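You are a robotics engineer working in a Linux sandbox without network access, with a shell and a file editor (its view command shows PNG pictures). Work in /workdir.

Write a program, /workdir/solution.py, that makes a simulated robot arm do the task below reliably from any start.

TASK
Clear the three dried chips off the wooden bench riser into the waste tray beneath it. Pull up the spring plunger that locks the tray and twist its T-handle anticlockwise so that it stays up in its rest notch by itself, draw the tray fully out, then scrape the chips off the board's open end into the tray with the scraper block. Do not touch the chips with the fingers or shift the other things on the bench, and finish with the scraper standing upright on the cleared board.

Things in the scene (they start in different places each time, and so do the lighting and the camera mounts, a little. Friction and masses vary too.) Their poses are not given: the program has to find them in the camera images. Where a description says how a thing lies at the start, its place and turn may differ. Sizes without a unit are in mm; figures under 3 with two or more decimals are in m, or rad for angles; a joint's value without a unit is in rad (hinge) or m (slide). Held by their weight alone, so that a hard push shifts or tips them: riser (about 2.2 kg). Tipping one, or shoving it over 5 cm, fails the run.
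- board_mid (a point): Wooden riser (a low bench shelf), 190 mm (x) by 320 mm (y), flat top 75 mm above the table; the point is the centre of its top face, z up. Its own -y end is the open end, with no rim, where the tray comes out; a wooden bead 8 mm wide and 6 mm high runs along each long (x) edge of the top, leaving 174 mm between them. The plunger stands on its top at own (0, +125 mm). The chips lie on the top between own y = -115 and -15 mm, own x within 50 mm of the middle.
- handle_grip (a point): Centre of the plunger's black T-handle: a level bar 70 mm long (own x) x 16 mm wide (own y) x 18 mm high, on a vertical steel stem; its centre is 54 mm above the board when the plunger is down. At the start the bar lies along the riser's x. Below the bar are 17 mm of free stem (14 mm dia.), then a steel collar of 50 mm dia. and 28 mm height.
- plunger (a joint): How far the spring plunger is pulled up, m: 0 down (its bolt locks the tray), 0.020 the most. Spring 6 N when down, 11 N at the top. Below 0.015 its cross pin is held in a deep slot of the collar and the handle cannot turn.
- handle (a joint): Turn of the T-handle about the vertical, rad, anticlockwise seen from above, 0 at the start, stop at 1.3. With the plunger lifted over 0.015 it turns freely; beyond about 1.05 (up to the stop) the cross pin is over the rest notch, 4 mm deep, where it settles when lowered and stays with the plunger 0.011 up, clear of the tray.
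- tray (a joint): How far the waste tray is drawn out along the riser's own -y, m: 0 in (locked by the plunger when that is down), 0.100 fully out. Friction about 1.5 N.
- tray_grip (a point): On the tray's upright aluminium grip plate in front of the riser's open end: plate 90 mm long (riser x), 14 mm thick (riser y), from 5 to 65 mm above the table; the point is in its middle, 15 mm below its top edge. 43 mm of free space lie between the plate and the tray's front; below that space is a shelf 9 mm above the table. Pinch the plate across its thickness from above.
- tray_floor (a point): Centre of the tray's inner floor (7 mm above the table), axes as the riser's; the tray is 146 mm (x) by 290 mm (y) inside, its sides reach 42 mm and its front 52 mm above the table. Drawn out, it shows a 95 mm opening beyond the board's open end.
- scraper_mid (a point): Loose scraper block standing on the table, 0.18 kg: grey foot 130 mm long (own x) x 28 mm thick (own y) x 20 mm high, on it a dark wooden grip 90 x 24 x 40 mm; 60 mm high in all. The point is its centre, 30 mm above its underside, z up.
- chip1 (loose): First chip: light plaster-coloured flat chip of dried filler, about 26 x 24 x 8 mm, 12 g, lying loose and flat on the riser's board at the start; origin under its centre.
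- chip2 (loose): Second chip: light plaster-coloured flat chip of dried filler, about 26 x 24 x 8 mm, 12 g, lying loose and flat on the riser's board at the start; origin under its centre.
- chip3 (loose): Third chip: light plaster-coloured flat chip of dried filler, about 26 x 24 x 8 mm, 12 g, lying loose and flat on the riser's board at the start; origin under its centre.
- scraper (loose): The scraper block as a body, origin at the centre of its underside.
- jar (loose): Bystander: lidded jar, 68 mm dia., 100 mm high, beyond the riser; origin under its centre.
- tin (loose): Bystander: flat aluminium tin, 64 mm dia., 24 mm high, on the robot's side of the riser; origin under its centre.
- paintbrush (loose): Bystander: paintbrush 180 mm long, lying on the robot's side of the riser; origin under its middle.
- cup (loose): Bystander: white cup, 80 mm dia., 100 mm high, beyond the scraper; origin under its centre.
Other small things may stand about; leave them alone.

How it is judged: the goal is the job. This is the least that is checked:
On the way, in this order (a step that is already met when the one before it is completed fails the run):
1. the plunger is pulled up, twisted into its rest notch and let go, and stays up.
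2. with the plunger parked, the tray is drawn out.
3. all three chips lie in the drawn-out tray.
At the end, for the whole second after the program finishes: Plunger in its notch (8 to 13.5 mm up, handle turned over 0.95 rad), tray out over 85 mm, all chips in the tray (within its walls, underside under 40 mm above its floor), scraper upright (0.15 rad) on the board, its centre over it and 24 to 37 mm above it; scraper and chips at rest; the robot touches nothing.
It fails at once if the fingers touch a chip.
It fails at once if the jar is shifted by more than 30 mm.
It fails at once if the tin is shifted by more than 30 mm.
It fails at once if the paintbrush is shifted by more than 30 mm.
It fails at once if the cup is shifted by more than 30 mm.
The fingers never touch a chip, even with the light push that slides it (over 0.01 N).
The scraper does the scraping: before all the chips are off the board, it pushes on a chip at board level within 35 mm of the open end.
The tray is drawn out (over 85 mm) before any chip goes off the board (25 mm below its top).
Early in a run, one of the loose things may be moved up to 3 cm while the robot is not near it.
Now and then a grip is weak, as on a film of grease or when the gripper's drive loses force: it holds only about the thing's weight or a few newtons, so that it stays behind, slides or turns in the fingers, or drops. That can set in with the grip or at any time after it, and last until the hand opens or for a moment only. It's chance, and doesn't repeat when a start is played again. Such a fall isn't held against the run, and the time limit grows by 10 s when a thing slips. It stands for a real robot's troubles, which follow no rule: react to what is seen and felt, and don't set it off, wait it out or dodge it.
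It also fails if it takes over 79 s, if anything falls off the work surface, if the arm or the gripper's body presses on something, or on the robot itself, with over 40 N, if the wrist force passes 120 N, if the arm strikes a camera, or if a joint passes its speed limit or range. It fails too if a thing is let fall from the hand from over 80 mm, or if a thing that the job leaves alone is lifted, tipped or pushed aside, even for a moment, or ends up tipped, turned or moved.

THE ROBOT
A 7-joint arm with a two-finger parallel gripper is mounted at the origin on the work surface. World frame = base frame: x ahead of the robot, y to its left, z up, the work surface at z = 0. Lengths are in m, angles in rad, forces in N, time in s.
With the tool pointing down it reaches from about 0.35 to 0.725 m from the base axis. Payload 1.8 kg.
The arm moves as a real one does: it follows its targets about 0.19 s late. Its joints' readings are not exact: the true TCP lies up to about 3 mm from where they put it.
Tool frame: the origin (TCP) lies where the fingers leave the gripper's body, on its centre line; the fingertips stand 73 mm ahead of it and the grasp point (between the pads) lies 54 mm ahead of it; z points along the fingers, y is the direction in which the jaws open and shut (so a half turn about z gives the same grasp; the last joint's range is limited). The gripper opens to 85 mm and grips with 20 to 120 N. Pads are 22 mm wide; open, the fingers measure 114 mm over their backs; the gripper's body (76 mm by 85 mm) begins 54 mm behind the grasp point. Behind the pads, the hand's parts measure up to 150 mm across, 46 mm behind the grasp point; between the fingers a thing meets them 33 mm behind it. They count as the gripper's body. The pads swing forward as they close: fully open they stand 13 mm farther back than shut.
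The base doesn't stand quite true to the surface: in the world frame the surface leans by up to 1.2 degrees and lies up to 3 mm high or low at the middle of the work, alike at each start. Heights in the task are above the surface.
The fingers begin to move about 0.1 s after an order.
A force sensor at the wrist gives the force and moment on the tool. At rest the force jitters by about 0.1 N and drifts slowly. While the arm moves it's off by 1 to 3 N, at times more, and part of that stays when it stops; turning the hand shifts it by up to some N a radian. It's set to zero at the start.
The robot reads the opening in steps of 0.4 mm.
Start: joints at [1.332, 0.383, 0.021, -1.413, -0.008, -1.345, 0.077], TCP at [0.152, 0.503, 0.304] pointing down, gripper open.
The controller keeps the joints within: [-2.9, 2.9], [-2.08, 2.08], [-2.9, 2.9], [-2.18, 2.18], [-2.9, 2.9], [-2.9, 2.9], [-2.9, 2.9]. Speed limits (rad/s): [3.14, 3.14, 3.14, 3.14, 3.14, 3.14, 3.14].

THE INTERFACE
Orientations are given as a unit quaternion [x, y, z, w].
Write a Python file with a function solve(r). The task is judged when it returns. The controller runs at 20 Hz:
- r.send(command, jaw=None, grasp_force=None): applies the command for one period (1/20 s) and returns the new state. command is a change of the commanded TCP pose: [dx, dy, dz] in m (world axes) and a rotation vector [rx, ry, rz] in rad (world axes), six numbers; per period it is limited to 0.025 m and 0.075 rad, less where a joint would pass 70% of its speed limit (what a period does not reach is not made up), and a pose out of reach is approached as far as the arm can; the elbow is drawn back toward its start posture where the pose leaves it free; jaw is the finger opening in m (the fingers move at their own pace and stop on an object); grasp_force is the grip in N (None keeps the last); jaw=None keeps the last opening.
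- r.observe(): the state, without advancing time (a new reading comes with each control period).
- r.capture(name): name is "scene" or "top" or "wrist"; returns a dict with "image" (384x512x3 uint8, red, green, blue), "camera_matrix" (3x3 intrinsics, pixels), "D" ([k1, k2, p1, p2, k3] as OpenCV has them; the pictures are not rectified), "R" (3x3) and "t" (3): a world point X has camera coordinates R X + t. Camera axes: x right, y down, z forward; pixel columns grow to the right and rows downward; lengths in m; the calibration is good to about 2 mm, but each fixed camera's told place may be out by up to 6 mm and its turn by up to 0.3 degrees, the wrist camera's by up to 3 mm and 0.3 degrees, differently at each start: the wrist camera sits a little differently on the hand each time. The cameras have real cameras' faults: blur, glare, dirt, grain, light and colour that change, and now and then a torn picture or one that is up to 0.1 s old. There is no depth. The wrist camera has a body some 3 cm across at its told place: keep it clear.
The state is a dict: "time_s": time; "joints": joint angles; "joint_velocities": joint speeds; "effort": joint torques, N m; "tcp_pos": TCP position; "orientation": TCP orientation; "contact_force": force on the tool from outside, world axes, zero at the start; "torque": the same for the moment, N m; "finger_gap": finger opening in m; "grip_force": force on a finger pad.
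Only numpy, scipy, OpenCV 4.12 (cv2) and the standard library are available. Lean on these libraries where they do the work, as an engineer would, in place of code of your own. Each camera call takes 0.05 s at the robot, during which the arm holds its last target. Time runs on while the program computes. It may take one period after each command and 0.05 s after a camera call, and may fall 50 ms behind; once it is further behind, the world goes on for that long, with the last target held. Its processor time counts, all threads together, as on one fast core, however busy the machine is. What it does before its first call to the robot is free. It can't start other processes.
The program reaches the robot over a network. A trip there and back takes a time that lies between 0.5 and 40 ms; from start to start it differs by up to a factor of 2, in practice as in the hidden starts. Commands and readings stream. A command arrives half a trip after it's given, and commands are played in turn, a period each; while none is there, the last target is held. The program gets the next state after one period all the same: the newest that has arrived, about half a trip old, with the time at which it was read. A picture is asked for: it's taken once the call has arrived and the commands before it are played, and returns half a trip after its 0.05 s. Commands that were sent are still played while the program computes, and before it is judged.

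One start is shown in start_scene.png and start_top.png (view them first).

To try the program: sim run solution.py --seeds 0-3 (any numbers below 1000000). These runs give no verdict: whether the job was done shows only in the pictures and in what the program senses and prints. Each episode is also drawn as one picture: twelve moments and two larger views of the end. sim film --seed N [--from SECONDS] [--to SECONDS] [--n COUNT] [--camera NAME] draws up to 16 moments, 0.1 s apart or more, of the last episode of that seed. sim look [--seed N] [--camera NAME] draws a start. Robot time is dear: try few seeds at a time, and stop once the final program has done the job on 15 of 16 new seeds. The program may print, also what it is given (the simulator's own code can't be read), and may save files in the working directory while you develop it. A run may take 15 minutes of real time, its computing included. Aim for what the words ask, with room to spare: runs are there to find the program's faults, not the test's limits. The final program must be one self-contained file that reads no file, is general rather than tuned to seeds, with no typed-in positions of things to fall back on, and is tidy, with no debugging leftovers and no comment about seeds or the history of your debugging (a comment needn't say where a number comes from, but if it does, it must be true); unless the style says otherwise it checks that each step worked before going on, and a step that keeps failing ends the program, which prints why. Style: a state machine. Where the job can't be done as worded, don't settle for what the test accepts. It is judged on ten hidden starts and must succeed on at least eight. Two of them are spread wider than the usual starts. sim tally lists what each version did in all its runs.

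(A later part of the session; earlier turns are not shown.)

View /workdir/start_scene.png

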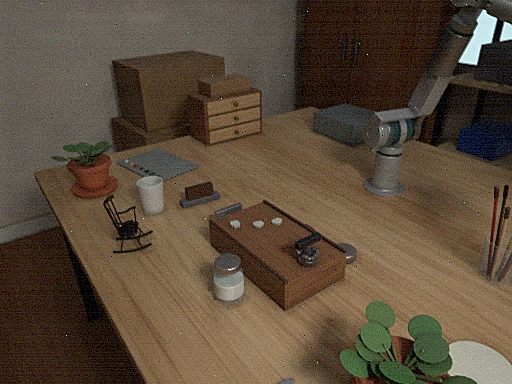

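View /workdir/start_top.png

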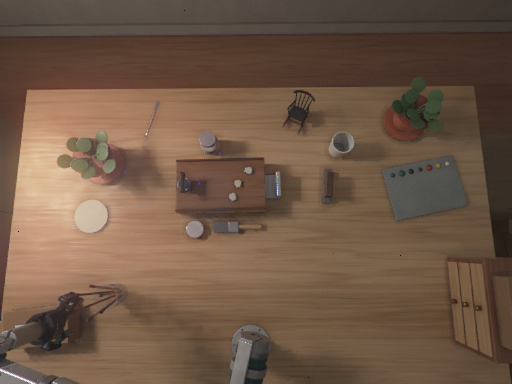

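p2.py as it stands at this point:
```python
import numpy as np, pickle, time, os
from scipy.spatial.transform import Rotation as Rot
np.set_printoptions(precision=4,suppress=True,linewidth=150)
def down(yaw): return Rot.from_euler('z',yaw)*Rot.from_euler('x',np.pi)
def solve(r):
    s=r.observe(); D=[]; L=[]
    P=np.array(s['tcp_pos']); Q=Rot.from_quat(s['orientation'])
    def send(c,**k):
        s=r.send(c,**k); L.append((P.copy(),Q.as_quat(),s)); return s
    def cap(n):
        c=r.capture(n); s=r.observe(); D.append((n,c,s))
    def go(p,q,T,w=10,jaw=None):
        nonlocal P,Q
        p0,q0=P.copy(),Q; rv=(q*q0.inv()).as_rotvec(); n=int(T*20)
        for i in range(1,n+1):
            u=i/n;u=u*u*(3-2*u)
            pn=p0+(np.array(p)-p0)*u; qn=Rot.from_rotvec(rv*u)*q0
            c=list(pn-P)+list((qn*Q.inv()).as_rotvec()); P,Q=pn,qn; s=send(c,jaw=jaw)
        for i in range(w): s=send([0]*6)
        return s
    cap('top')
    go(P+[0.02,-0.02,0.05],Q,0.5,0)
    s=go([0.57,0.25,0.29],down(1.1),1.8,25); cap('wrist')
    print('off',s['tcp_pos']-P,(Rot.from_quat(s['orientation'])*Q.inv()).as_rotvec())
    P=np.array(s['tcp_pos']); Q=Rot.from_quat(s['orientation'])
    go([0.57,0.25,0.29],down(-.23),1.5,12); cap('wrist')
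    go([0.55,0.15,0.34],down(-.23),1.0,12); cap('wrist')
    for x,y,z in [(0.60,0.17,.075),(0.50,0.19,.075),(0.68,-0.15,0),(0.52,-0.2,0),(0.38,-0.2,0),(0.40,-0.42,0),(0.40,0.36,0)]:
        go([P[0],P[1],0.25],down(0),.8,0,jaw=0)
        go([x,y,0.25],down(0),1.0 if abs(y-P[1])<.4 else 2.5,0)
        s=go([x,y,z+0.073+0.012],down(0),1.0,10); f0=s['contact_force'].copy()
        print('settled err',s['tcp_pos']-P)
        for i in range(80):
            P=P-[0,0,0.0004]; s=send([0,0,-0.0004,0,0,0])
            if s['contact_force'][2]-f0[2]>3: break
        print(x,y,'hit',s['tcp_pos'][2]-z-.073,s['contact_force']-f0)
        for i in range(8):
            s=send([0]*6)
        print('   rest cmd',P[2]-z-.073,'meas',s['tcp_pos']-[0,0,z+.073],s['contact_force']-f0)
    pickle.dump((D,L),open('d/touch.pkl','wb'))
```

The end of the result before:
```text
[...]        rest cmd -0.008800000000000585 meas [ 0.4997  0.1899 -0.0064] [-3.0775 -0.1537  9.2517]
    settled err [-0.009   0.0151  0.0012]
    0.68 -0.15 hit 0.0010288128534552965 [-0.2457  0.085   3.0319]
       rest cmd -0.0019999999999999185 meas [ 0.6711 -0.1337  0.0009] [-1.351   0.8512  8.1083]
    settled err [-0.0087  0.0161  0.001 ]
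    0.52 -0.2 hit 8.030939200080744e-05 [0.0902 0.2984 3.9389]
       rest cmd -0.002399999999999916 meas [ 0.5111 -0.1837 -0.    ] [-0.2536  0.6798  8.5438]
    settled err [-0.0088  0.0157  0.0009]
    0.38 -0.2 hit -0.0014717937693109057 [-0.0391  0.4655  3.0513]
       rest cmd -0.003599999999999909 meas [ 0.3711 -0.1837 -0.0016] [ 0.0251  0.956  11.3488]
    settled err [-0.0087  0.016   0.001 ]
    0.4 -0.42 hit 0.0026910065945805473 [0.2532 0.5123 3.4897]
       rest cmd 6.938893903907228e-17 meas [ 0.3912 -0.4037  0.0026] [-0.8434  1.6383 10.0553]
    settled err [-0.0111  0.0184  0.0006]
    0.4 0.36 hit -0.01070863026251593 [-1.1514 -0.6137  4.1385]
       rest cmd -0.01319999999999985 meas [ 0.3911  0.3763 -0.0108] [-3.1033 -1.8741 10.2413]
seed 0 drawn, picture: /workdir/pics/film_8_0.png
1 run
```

```bash
cd /workdir; python3 -c "
import numpy as np
p=np.array([(0.5997,0.17,-0.005),(0.4997,0.19,-0.0064),(0.671,-0.134,0.0009),(0.511,-0.184,0.0),(0.371,-0.184,-0.0016),(0.391,-0.404,0.0026),(0.391,0.376,-0.0108)])
A=np.c_[np.ones(7),p[:,:2]];c=np.linalg.lstsq(A,p[:,2],rcond=None)[0];print(c,A@c-p[:,2])"
sed -i 's/^BENCH_Z0, BENCH_SX, BENCH_SY = .*/BENCH_Z0, BENCH_SX, BENCH_SY = -0.0088, 0.0110, -0.0171/' a_head.py
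cat > t.py <<'E'
exec(open('dv.py').read())
D,L=pickle.load(open('d/touch.pkl','rb'))
for P,Q,s in L[40:75]+L[95:118]: print(round(s['time_s'],2),(s['tcp_pos']-P)*1000,(Rotation.from_quat(s['orientation'])*Rotation.from_quat(Q).inv()).as_rotvec(),s['contact_force'],s['torque'])
rr=rough_riser(mk(D[0]));print(rr)
ims=[]
full=lambda T:riser_boxes(T)+handle_boxes(T@planar(0,.125,HANDLE_Z))
for e in D[1:]:
    v=mk(e)
    p,q=fit_edges(v,lambda p:full(planar(p[0],p[1],0,p[2])),rr,[.025,.025,.07]);print(p,q)
    p,q=fit_edges(v,lambda p:full(planar(*p)),[p[0],p[1],0,p[2]],[.004,.004,.006,.02]);print(p,q)
    T=planar(*p)
    h,q=fit_edges(v,lambda p:handle_boxes(T@planar(0,.125,HANDLE_Z)@planar(*p)),[0,0,0,0],[.004,.004,.006,.05]);print('  h',h,q)
    h,q=fit_edges(v,lambda p:plate_boxes(T@planar(0,PLATE_Y)@planar(*p,0)),[0,0],[.004,.01],full(T));print('  pl',h,q)
    im=big(e);draw(im,v,full(T));ims.append(im)
tile(ims,2)
E
python3 t.py
```

View /workdir/m.png

```text
[-0.0086443   0.01086508 -0.0170299 ] [-2.35971751e-05 -5.07027724e-05  2.81726735e-05  4.12556115e-05
  1.20145007e-04 -1.15975226e-04  7.01881224e-07]
2.11 [-37.6942  19.3655  12.3939] [-0.0003 -0.0144  0.0138] [ 1.1557 -0.2792  0.4659] [-0.0317 -0.0388 -0.0102]
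2.16 [-33.7799  17.1157  11.6069] [ 0.0011 -0.0136  0.0119] [ 0.6279 -0.0806 -0.0474] [-0.0193 -0.0393  0.0018]
2.21 [-29.1801  14.2836  10.7932] [ 0.0015 -0.0138  0.0098] [ 0.116  -0.3291  0.3233] [-0.0118 -0.0448  0.0001]
2.26 [-23.857   11.0022   9.9763] [ 0.0012 -0.0153  0.0075] [ 1.5089 -0.1684  0.7331] [-0.0286 -0.0429 -0.0014]
2.31 [-17.8829   7.6218   9.1311] [ 0.0019 -0.0177  0.0047] [ 1.2448 -0.0294  0.8565] [-0.0243 -0.0596 -0.012 ]
2.36 [-11.9476   3.9764   8.1907] [ 0.0018 -0.0183  0.0017] [ 1.1353 -0.4109  0.0221] [-0.0445 -0.0544  0.0049]
2.41 [-6.8145  0.8224  7.2456] [ 0.0013 -0.0177 -0.0011] [ 1.786  -0.7181  0.1542] [-0.0525 -0.0714 -0.007 ]
2.46 [-3.359  -0.6546  6.3233] [ 0.0024 -0.0164 -0.0024] [ 1.4128 -0.5738  0.1235] [-0.0399 -0.0542 -0.0056]
2.51 [-1.2889 -0.9605  5.5191] [ 0.0042 -0.0147 -0.0026] [ 0.9542 -0.5738 -0.048 ] [-0.0307 -0.0426 -0.0071]
2.56 [-0.0527 -0.75    5.0145] [ 0.0054 -0.0136 -0.002 ] [ 1.0561 -0.1704  0.4383] [-0.0097 -0.0268 -0.0057]
2.61 [ 0.8038 -0.6628  4.6042] [ 0.0055 -0.013  -0.0013] [ 1.1015 -0.2241  0.1991] [-0.0093 -0.0343 -0.0225]
2.66 [ 1.3611 -0.5559  4.3861] [ 0.0053 -0.0128 -0.0003] [ 1.0659 -0.1822  0.3534] [-0.0126 -0.0377  0.009 ]
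2.71 [ 1.6555 -0.4349  4.2353] [ 0.0052 -0.0126  0.0005] [ 0.9091 -0.1738  0.2592] [-0.0205 -0.0287 -0.0142]
2.76 [ 1.8215 -0.2669  4.07  ] [ 0.0054 -0.0122  0.0005] [ 0.967  -0.0534  0.1704] [-0.0024 -0.0274 -0.0015]
2.81 [ 1.9317 -0.1739  3.9571] [ 0.0053 -0.012   0.0005] [ 0.8857 -0.1497  0.3072] [-0.003  -0.0202 -0.013 ]
2.86 [ 2.0908 -0.1489  3.8691] [ 0.005  -0.012   0.0003] [ 0.8246 -0.2133  0.3979] [-0.0135 -0.0072 -0.0005]
2.91 [ 2.234  -0.1267  3.8033] [ 0.0049 -0.012   0.0003] [ 0.9474 -0.3791  0.3229] [-0.0004 -0.0234 -0.0039]
2.96 [ 2.3873 -0.093   3.6275] [ 0.0049 -0.0119  0.    ] [ 0.9459 -0.1196  0.3689] [-0.0047 -0.0242 -0.0077]
3.01 [ 2.5643 -0.1298  3.5614] [ 0.0048 -0.0119 -0.0003] [ 0.8619 -0.2646  0.4126] [-0.0148 -0.0168 -0.0145]
3.06 [ 2.6978 -0.06    3.4869] [ 0.0048 -0.0119 -0.0003] [ 0.9882 -0.2065  0.3122] [-0.0149 -0.0383 -0.014 ]
3.11 [ 2.8828 -0.0821  3.3995] [ 0.0047 -0.012  -0.0006] [1.1284 0.0287 0.3165] [-0.0141 -0.0318 -0.002 ]
3.16 [ 3.0213 -0.0401  3.2888] [ 0.0047 -0.0119 -0.0007] [ 0.9295 -0.2279  0.0901] [-0.0218 -0.0302 -0.0017]
3.21 [ 3.1489 -0.0092  3.2462] [ 0.0047 -0.0119 -0.0008] [ 0.9423 -0.2708  0.1952] [-0.0171 -0.0362 -0.0014]
3.26 [ 3.2892 -0.0182  3.1379] [ 0.0046 -0.0119 -0.0009] [ 1.0359 -0.147   0.3437] [-0.0071 -0.0298 -0.0052]
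3.31 [ 3.4399 -0.0001  3.0516] [ 0.0046 -0.0119 -0.0011] [ 1.0267 -0.2699  0.232 ] [-0.0187 -0.0331  0.0045]
3.36 [ 3.5094 -0.0338  2.9393] [ 0.0044 -0.0118 -0.0011] [ 1.0532 -0.2803  0.3777] [-0.0045 -0.0378 -0.0014]
3.41 [ 3.2878 -0.0918  2.6471] [ 0.0043 -0.0109 -0.0012] [ 0.7674 -0.2889  0.2331] [-0.0107 -0.0435 -0.0081]
3.46 [ 3.1086 -0.2007  2.6791] [ 0.0041 -0.0107 -0.0012] [ 0.8348 -0.1026  0.4016] [-0.0109 -0.016   0.0059]
3.51 [ 2.9381 -0.3539  2.8425] [ 0.004  -0.0107 -0.0013] [ 0.8936 -0.0877  0.2211] [-0.0043 -0.0293 -0.0065]
3.56 [ 2.8164 -0.4806  2.9905] [ 0.0039 -0.0107 -0.0014] [ 0.8341 -0.249   0.352 ] [-0.0187 -0.0276 -0.0024]
3.61 [ 2.6853 -0.5169  3.2036] [ 0.0041 -0.0109 -0.0014] [ 0.7437 -0.0923  0.1562] [-0.0081 -0.0241 -0.0105]
3.72 [-0.21   -0.0718  0.2164] [ 0.0001 -0.      0.0043] [ 0.7913 -0.0741  0.2161] [-0.0055 -0.0051 -0.0091]
3.77 [-0.2635 -0.1317  0.3205] [-0.     -0.0001  0.0162] [ 0.8601 -0.183   0.2806] [-0.0125 -0.0277 -0.0079]
3.82 [-0.245  -0.2024  0.4429] [-0.0001 -0.0004  0.0337] [ 1.099  -0.1362  0.3006] [ 0.0001 -0.0248 -0.0076]
3.87 [-0.2486 -0.191   0.5194] [-0.0001 -0.0006  0.0547] [ 0.9743 -0.2333  0.2041] [-0.0026 -0.0221 -0.0018]
4.92 [-1.5603 -1.8594  2.0042] [ 0.0003 -0.0014  0.1762] [ 4.161  -3.7495  0.5105] [-0.1338 -0.1331 -0.0433]
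4.97 [-1.5994 -1.8442  1.9845] [ 0.0003 -0.0012  0.1586] [ 4.0616 -4.0815  0.5699] [-0.1433 -0.1291 -0.0566]
5.02 [-1.6315 -1.8203  1.9307] [ 0.0003 -0.001   0.1387] [ 4.1441 -4.5347  0.2563] [-0.1556 -0.1376 -0.0428]
5.07 [-1.6843 -1.8318  1.8795] [ 0.0004 -0.0008  0.1165] [ 4.0806 -4.7803 -0.1158] [-0.1471 -0.1356 -0.0586]
5.12 [-1.7325 -1.8087  1.8119] [ 0.0004 -0.0005  0.0921] [ 3.5619 -4.6327  0.1914] [-0.1704 -0.1268 -0.0519]
5.17 [-1.7749 -1.7798  1.7632] [ 0.0004 -0.0004  0.0654] [ 3.6038 -5.4402  0.0521] [-0.1582 -0.1242 -0.0541]
5.22 [-1.8205 -1.7224  1.6931] [ 0.0005 -0.0001  0.0409] [ 4.1616 -5.1841  0.4903] [-0.166  -0.1444 -0.0541]
5.27 [-1.7892 -1.7744  1.7577] [ 0.0004 -0.0003  0.0224] [ 4.1668 -5.3389  0.4398] [-0.1809 -0.1396 -0.0598]
5.32 [-1.7648 -1.7706  1.728 ] [ 0.     -0.0003  0.0114] [ 3.9995 -5.1848  0.1305] [-0.1828 -0.14   -0.0638]
5.37 [-1.759  -1.4714  1.5276] [-0.0002 -0.0001  0.0051] [ 3.9305 -5.0904  0.4347] [-0.1811 -0.1375 -0.0458]
5.42 [-1.7184 -1.0247  1.3344] [-0.      0.0002  0.0016] [ 3.7861 -4.9202  0.1172] [-0.1744 -0.1187 -0.058 ]
5.47 [-1.6184 -0.6736  1.0776] [-0.0002  0.0005 -0.0001] [ 3.7597 -5.0691  0.3914] [-0.1724 -0.1423 -0.0473]
5.52 [-1.4118 -0.515   0.8444] [-0.0007  0.0006 -0.001 ] [ 3.7317 -5.2998  0.4714] [-0.1715 -0.1347 -0.052 ]
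5.57 [-1.2062 -0.3797  0.5569] [-0.0011  0.0008 -0.0015] [ 3.8078 -5.2825  0.4338] [-0.1862 -0.1316 -0.0595]
5.62 [-1.002  -0.2269  0.3054] [-0.0012  0.001  -0.0015] [ 3.7684 -5.0278  0.4695] [-0.1812 -0.1393 -0.0554]
5.67 [-0.7994 -0.0787  0.0287] [-0.0014  0.0014 -0.0014] [ 3.9731 -5.1028  0.5209] [-0.1798 -0.1356 -0.0494]
5.72 [-0.4776  0.0366 -0.2134] [-0.0015  0.0012 -0.0013] [ 3.9917 -5.2083  0.344 ] [-0.1718 -0.1552 -0.0561]
5.77 [-0.1385  0.1952 -0.4501] [-0.0015  0.0009 -0.0011] [ 3.9895 -5.2039  0.2858] [-0.1769 -0.1451 -0.0553]
5.88 [ 0.6346  1.207  -1.2566] [-0.0013  0.0006 -0.0007] [ 3.9783 -5.1853  0.2038] [-0.1758 -0.1397 -0.0637]
5.93 [ 1.1971  3.3652 -1.9496] [-0.0007 -0.0001 -0.0004] [ 4.1016 -4.88    0.2339] [-0.1647 -0.1351 -0.0559]
5.98 [ 1.9519  6.5238 -2.9048] [ 0.0004 -0.0016 -0.0001] [ 3.9305 -4.8223  0.4947] [-0.1567 -0.1253 -0.0631]
6.03 [ 2.5612  9.9938 -4.3371] [ 0.0011 -0.0021 -0.0002] [ 3.8988 -4.7633  0.2045] [-0.1662 -0.131  -0.0576]
6.08 [ 3.0721 13.4389 -6.0706] [ 0.0014 -0.0019 -0.0008] [ 3.915  -4.312  -0.0967] [-0.1375 -0.1284 -0.0611]
(np.float64(0.5480000000000003), np.float64(0.14400000000000052), np.float64(-0.2792526803190927))
[ 0.5419  0.1439 -0.2304] 0.6652173913043479
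[ 0.5428  0.1431 -0.0034 -0.2301] 0.7012987012987013
  h [-0.0011 -0.0025 -0.0082  0.0194] 0.7252747252747253
  pl [0. 0.] 0.0
[ 0.5407  0.1467 -0.2318] 0.8253968253968254
[ 0.5408  0.1467  0.0003 -0.2319] 0.8253968253968254
  h [-0.0008 -0.0001 -0.003   0.0112] 0.8493150684931506
  pl [0. 0.] 0.0
[ 0.5396  0.1477 -0.2283] 0.7761627906976745
[ 0.5403  0.1489  0.0018 -0.2298] 0.8666666666666667
  h [-0.0005  0.0016 -0.0043  0.0043] 0.696078431372549
  pl [0.0002 0.002 ] 0.6444444444444445
```

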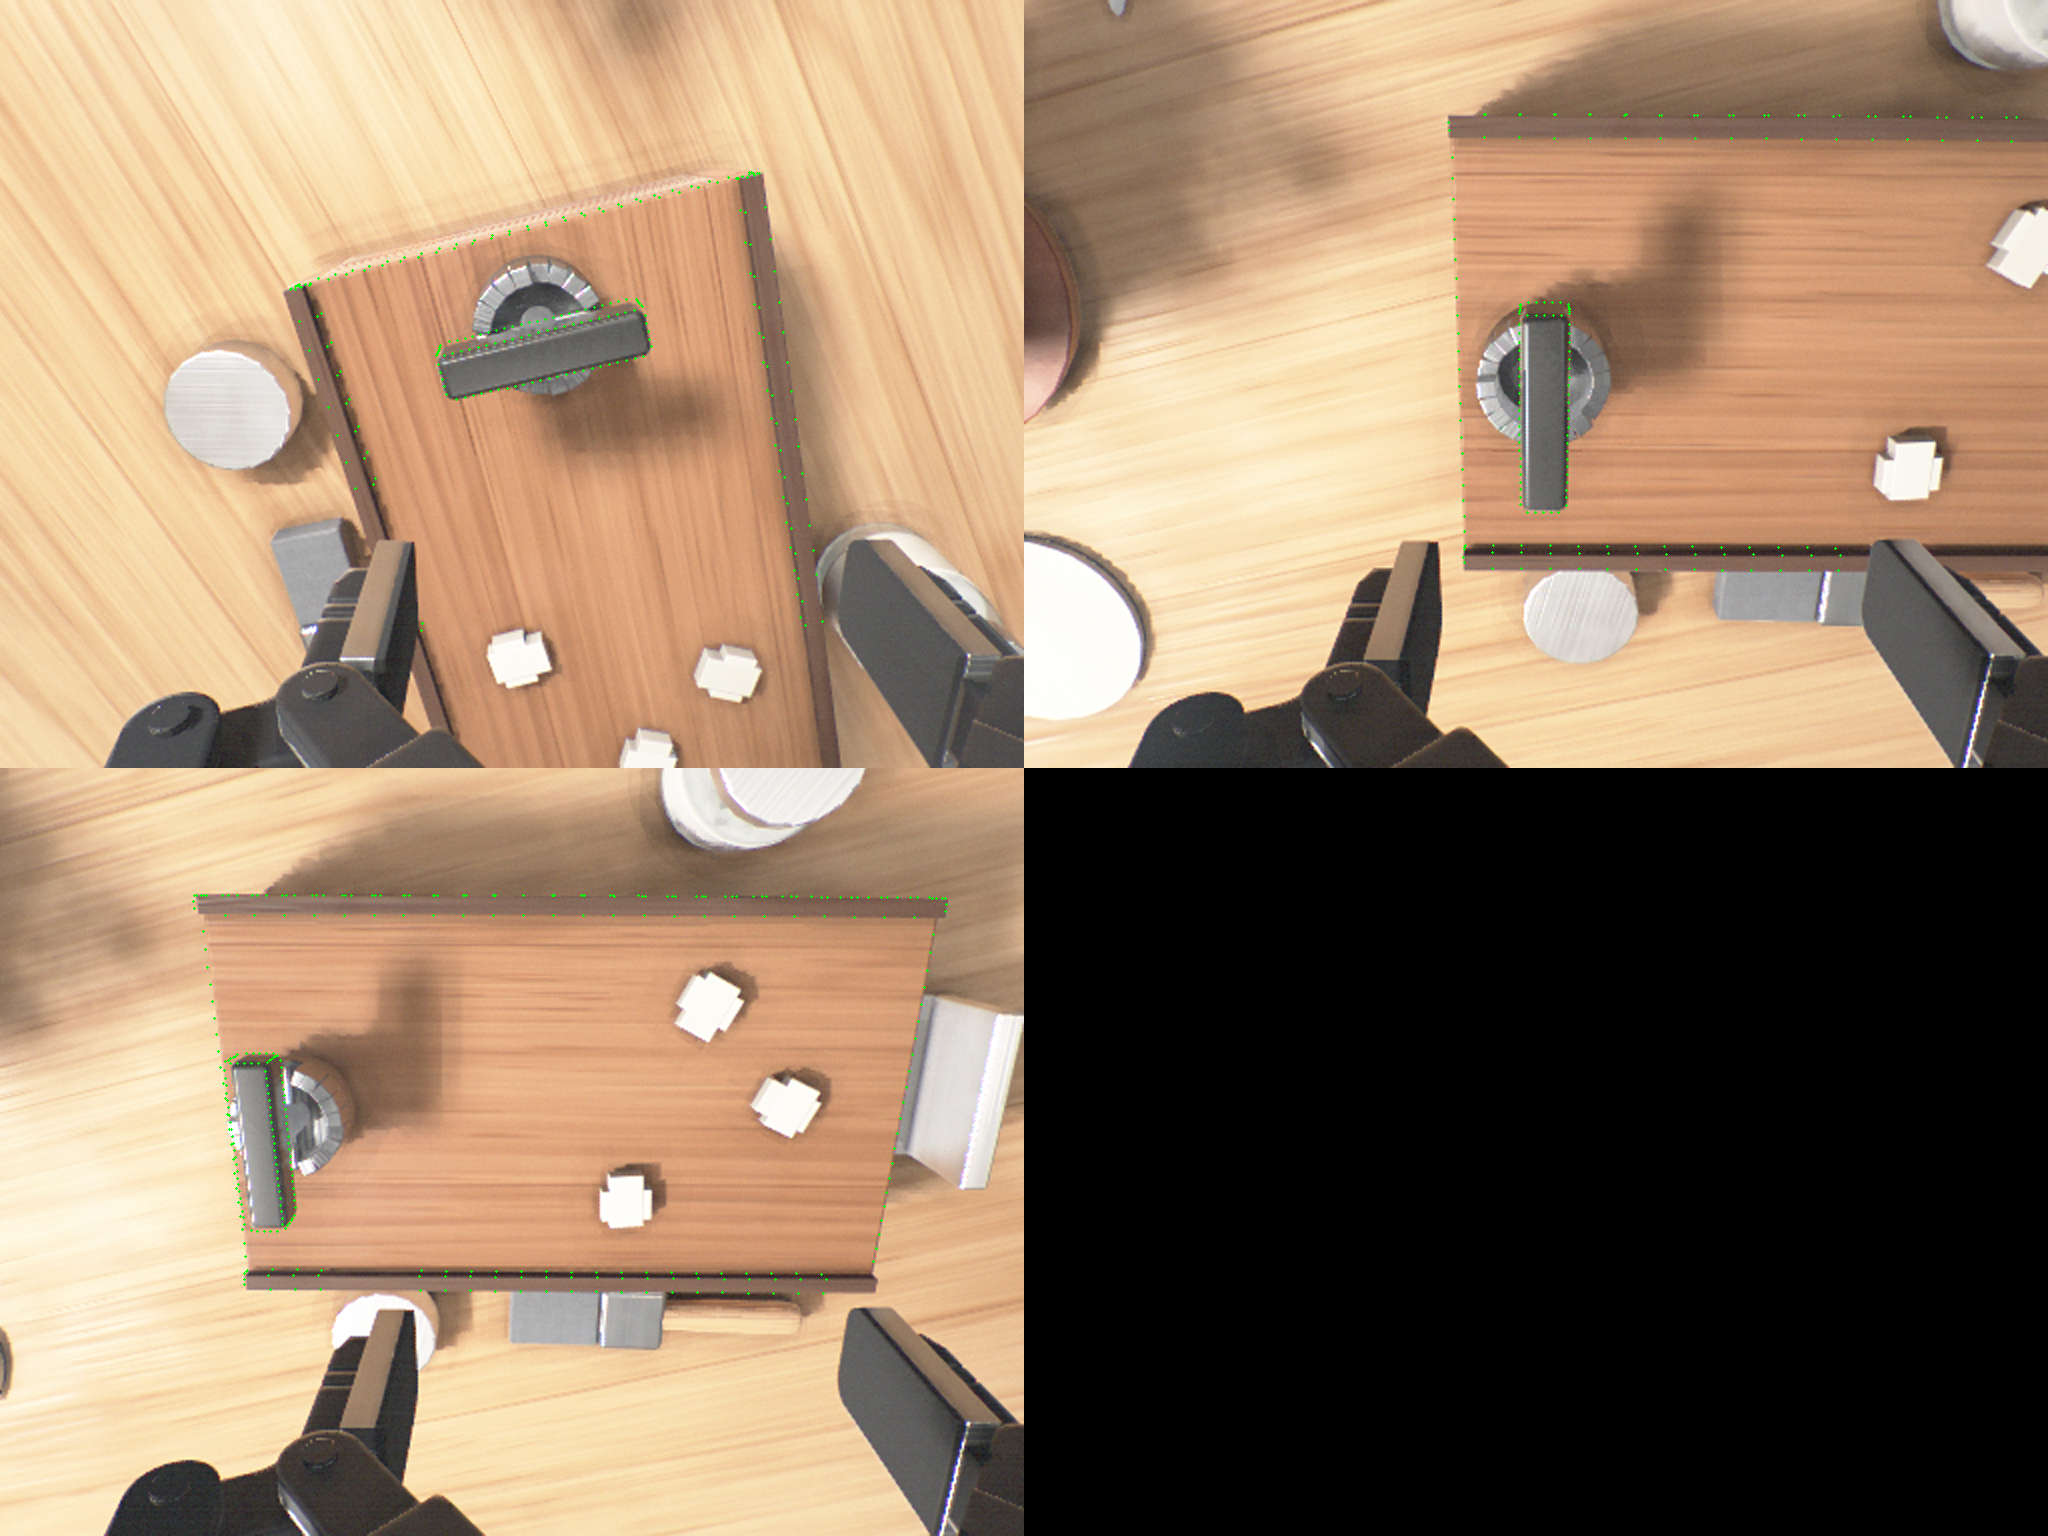

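```bash
cd /workdir; cat > t.py <<'E'
exec(open('dv.py').read())
from scipy.optimize import least_squares
D,L=pickle.load(open('d/touch.pkl','rb'))
S=[l[2] for l in L[::15]]
import itertools
def fk(q,p,sg):
    T=planar(0,0,p[0],q[0])@pose(rotvec=(0,sg[0]*q[1],0))@planar(0,0,p[1],q[2])@planar(p[4],0)@pose(rotvec=(0,sg[1]*q[3],0))@planar(p[5],0,p[2],q[4])@pose(rotvec=(0,sg[2]*q[5],0))@planar(0,0,p[3],q[6])
    return T[:3,3]
for sg in itertools.product((1,-1),repeat=3):
    r=least_squares(lambda p:np.concatenate([fk(s['joints'],p,sg)-s['tcp_pos'] for s in S]),[.3,.4,.4,.2,0,0]);print(sg,r.x,np.abs(r.fun).max())
E
python3 t.py
```

```text
(1, 1, 1) [-0.0588  0.5537  0.3321  0.0165  0.6639 -0.0681] 0.09333682890505335
(1, 1, -1) [-0.07    0.5722  0.3126  0.0263  0.6432 -0.1128] 0.09528305511444907
(1, -1, 1) [-0.0568  0.4464  0.3831 -0.0262 -0.0202 -0.0454] 0.04280415515741112
(1, -1, -1) [ 0.9574  0.4554  0.3634  1.0073 -0.0102 -0.0091] 0.04402458415256136
(-1, 1, 1) [-0.8293 -0.6027 -0.1    -1.2471  0.2117  0.1167] 0.3066860289269447
(-1, 1, -1) [ 0.7656 -0.3168 -0.6553  0.8062 -0.1262 -1.1194] 0.17967036260535912
(-1, -1, 1) [ 0.7158 -0.9641  0.2507 -0.4007  0.1011 -0.5446] 0.2918372158206424
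(-1, -1, -1) [ 0.9615 -1.6364  0.1642 -1.1416  0.4568  0.2866] 0.12109855555418614
```

```bash
cd /workdir; cat > t.py <<'E'
exec(open('dv.py').read())
from scipy.optimize import least_squares
D,L=pickle.load(open('d/touch.pkl','rb'))
S=[l[2] for l in L[::15]]
def fk(q,p,sg):
    T=planar(0,0,0,q[0])@planar(p[6],0,p[0])@pose(rotvec=(0,sg[0]*q[1],0))@planar(p[7],0,p[1],sg[3]*q[2])@planar(p[4],0)@pose(rotvec=(0,sg[1]*q[3],0))@planar(p[5],0,p[2],sg[4]*q[4])@pose(rotvec=(0,sg[2]*q[5],0))@planar(p[8],0,p[3],q[6])
    return T
for s3 in (1,-1):
  for s5 in (1,-1):
    sg=(1,-1,-1,s3,s5)
    print(max(np.abs(fk(s['joints'],np.zeros(9),sg)[:3,2]-Rotation.from_quat(s['orientation']).as_matrix()[:,2]).max() for s in S))
    r=least_squares(lambda p:np.concatenate([fk(s['joints'],p,sg)[:3,3]-s['tcp_pos'] for s in S]+[1e-3*(p-[.3,.4,.4,.2,0,0,0,0,0])]),[.3,.4,.4,.2,0,0,0,0,0]);print(sg,r.x,np.abs(r.fun).max())
for s in S[::5]: print(s['tcp_pos'],s['joints'])
E
python3 t.py
```

```text
3.3306690738754696e-16
(1, -1, -1, 1, 1) [ 0.9023  0.4496  0.3671  0.9385 -0.0637 -0.0061  0.0114  0.0621  0.0171] 0.047256115455411946
0.2011349598097026
(1, -1, -1, 1, -1) [-0.2126  0.4472  0.3676 -0.1857 -0.0148  0.001  -0.1617  0.0134 -0.1602] 0.054602270335064734
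0.24161138151552541
(1, -1, -1, -1, 1) [ 0.2106  0.4582  0.3693  0.25   -0.7972 -0.0022  0.084   0.7942  0.0938] 0.04730495325985787
0.014331874506055569
(1, -1, -1, -1, -1) [-0.8335  0.4557  0.3711 -0.8032 -0.4963  0.0044  0.1142  0.493   0.1211] 0.0465099702639479
[0.15   0.5031 0.3005] [ 1.3298  0.389   0.0256 -1.4137 -0.0022 -1.3473  0.0757]
[0.5723 0.2493 0.2936] [ 0.4684  0.6193  0.0032 -1.0689 -0.0032 -1.4419 -0.606 ]
[0.5497 0.1499 0.3327] [ 0.3568  0.4868 -0.0437 -1.1819  0.0199 -1.4721  0.5261]
[0.5997 0.1701 0.1559] [ 0.3062  0.7072  0.051  -1.3005 -0.0373 -1.1343  0.3609]
[0.5349 0.1843 0.2517] [ 0.3643  0.4998  0.0498 -1.3803 -0.0243 -1.2593  0.4145]
[0.4997 0.1899 0.1455] [ 0.4269  0.5498  0.0074 -1.6234 -0.0055 -0.9681  0.4367]
[ 0.6738 -0.1314  0.1064] [-0.1698  0.894   0.0616 -1.0827 -0.0484 -1.1605 -0.1183]
[ 0.6629 -0.136   0.2469] [-0.1983  0.7656  0.1139 -0.929  -0.0795 -1.4502 -0.108 ]
[ 0.511  -0.1837  0.0745] [-0.2791  0.6665  0.0024 -1.6527 -0.0024 -0.8218 -0.2754]
[ 0.3714 -0.1846  0.0876] [-0.3202  0.4499 -0.0659 -2.0288  0.0449 -0.6604 -0.4142]
[ 0.3737 -0.2112  0.2497] [-0.3433  0.2402 -0.1032 -1.7761  0.0264 -1.1299 -0.461 ]
[ 0.3912 -0.4037  0.0756] [-0.725   0.7008 -0.0161 -1.5819  0.012  -0.8592 -0.7465]
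[0.3895 0.3731 0.2488] [ 0.6069  0.4151  0.3223 -1.5254 -0.1377 -1.2235  0.9538]
[0.391  0.3763 0.0673] [ 0.7881  0.6665  0.0676 -1.6729 -0.059  -0.8041  0.8824]
```

```bash
cd /workdir; for s in $(seq 6 35); do f=$(sim look --seed $s --camera top | cut -d' ' -f2); mv $f d/look$s.png; done; python3 -c "
import cv2,numpy as np
ims=[cv2.resize(cv2.imread(f'd/look{i}.png')[85:285,70:430],None,fx=1.1,fy=1.1) for i in range(6,36)]
for i,m in enumerate(ims): cv2.putText(m,str(i+6),(3,20),0,.7,(255,255,255),2)
cv2.imwrite('m.png',np.vstack([np.hstack(ims[i:i+5]) for i in range(0,30,5)]))"
```

View /workdir/m.png

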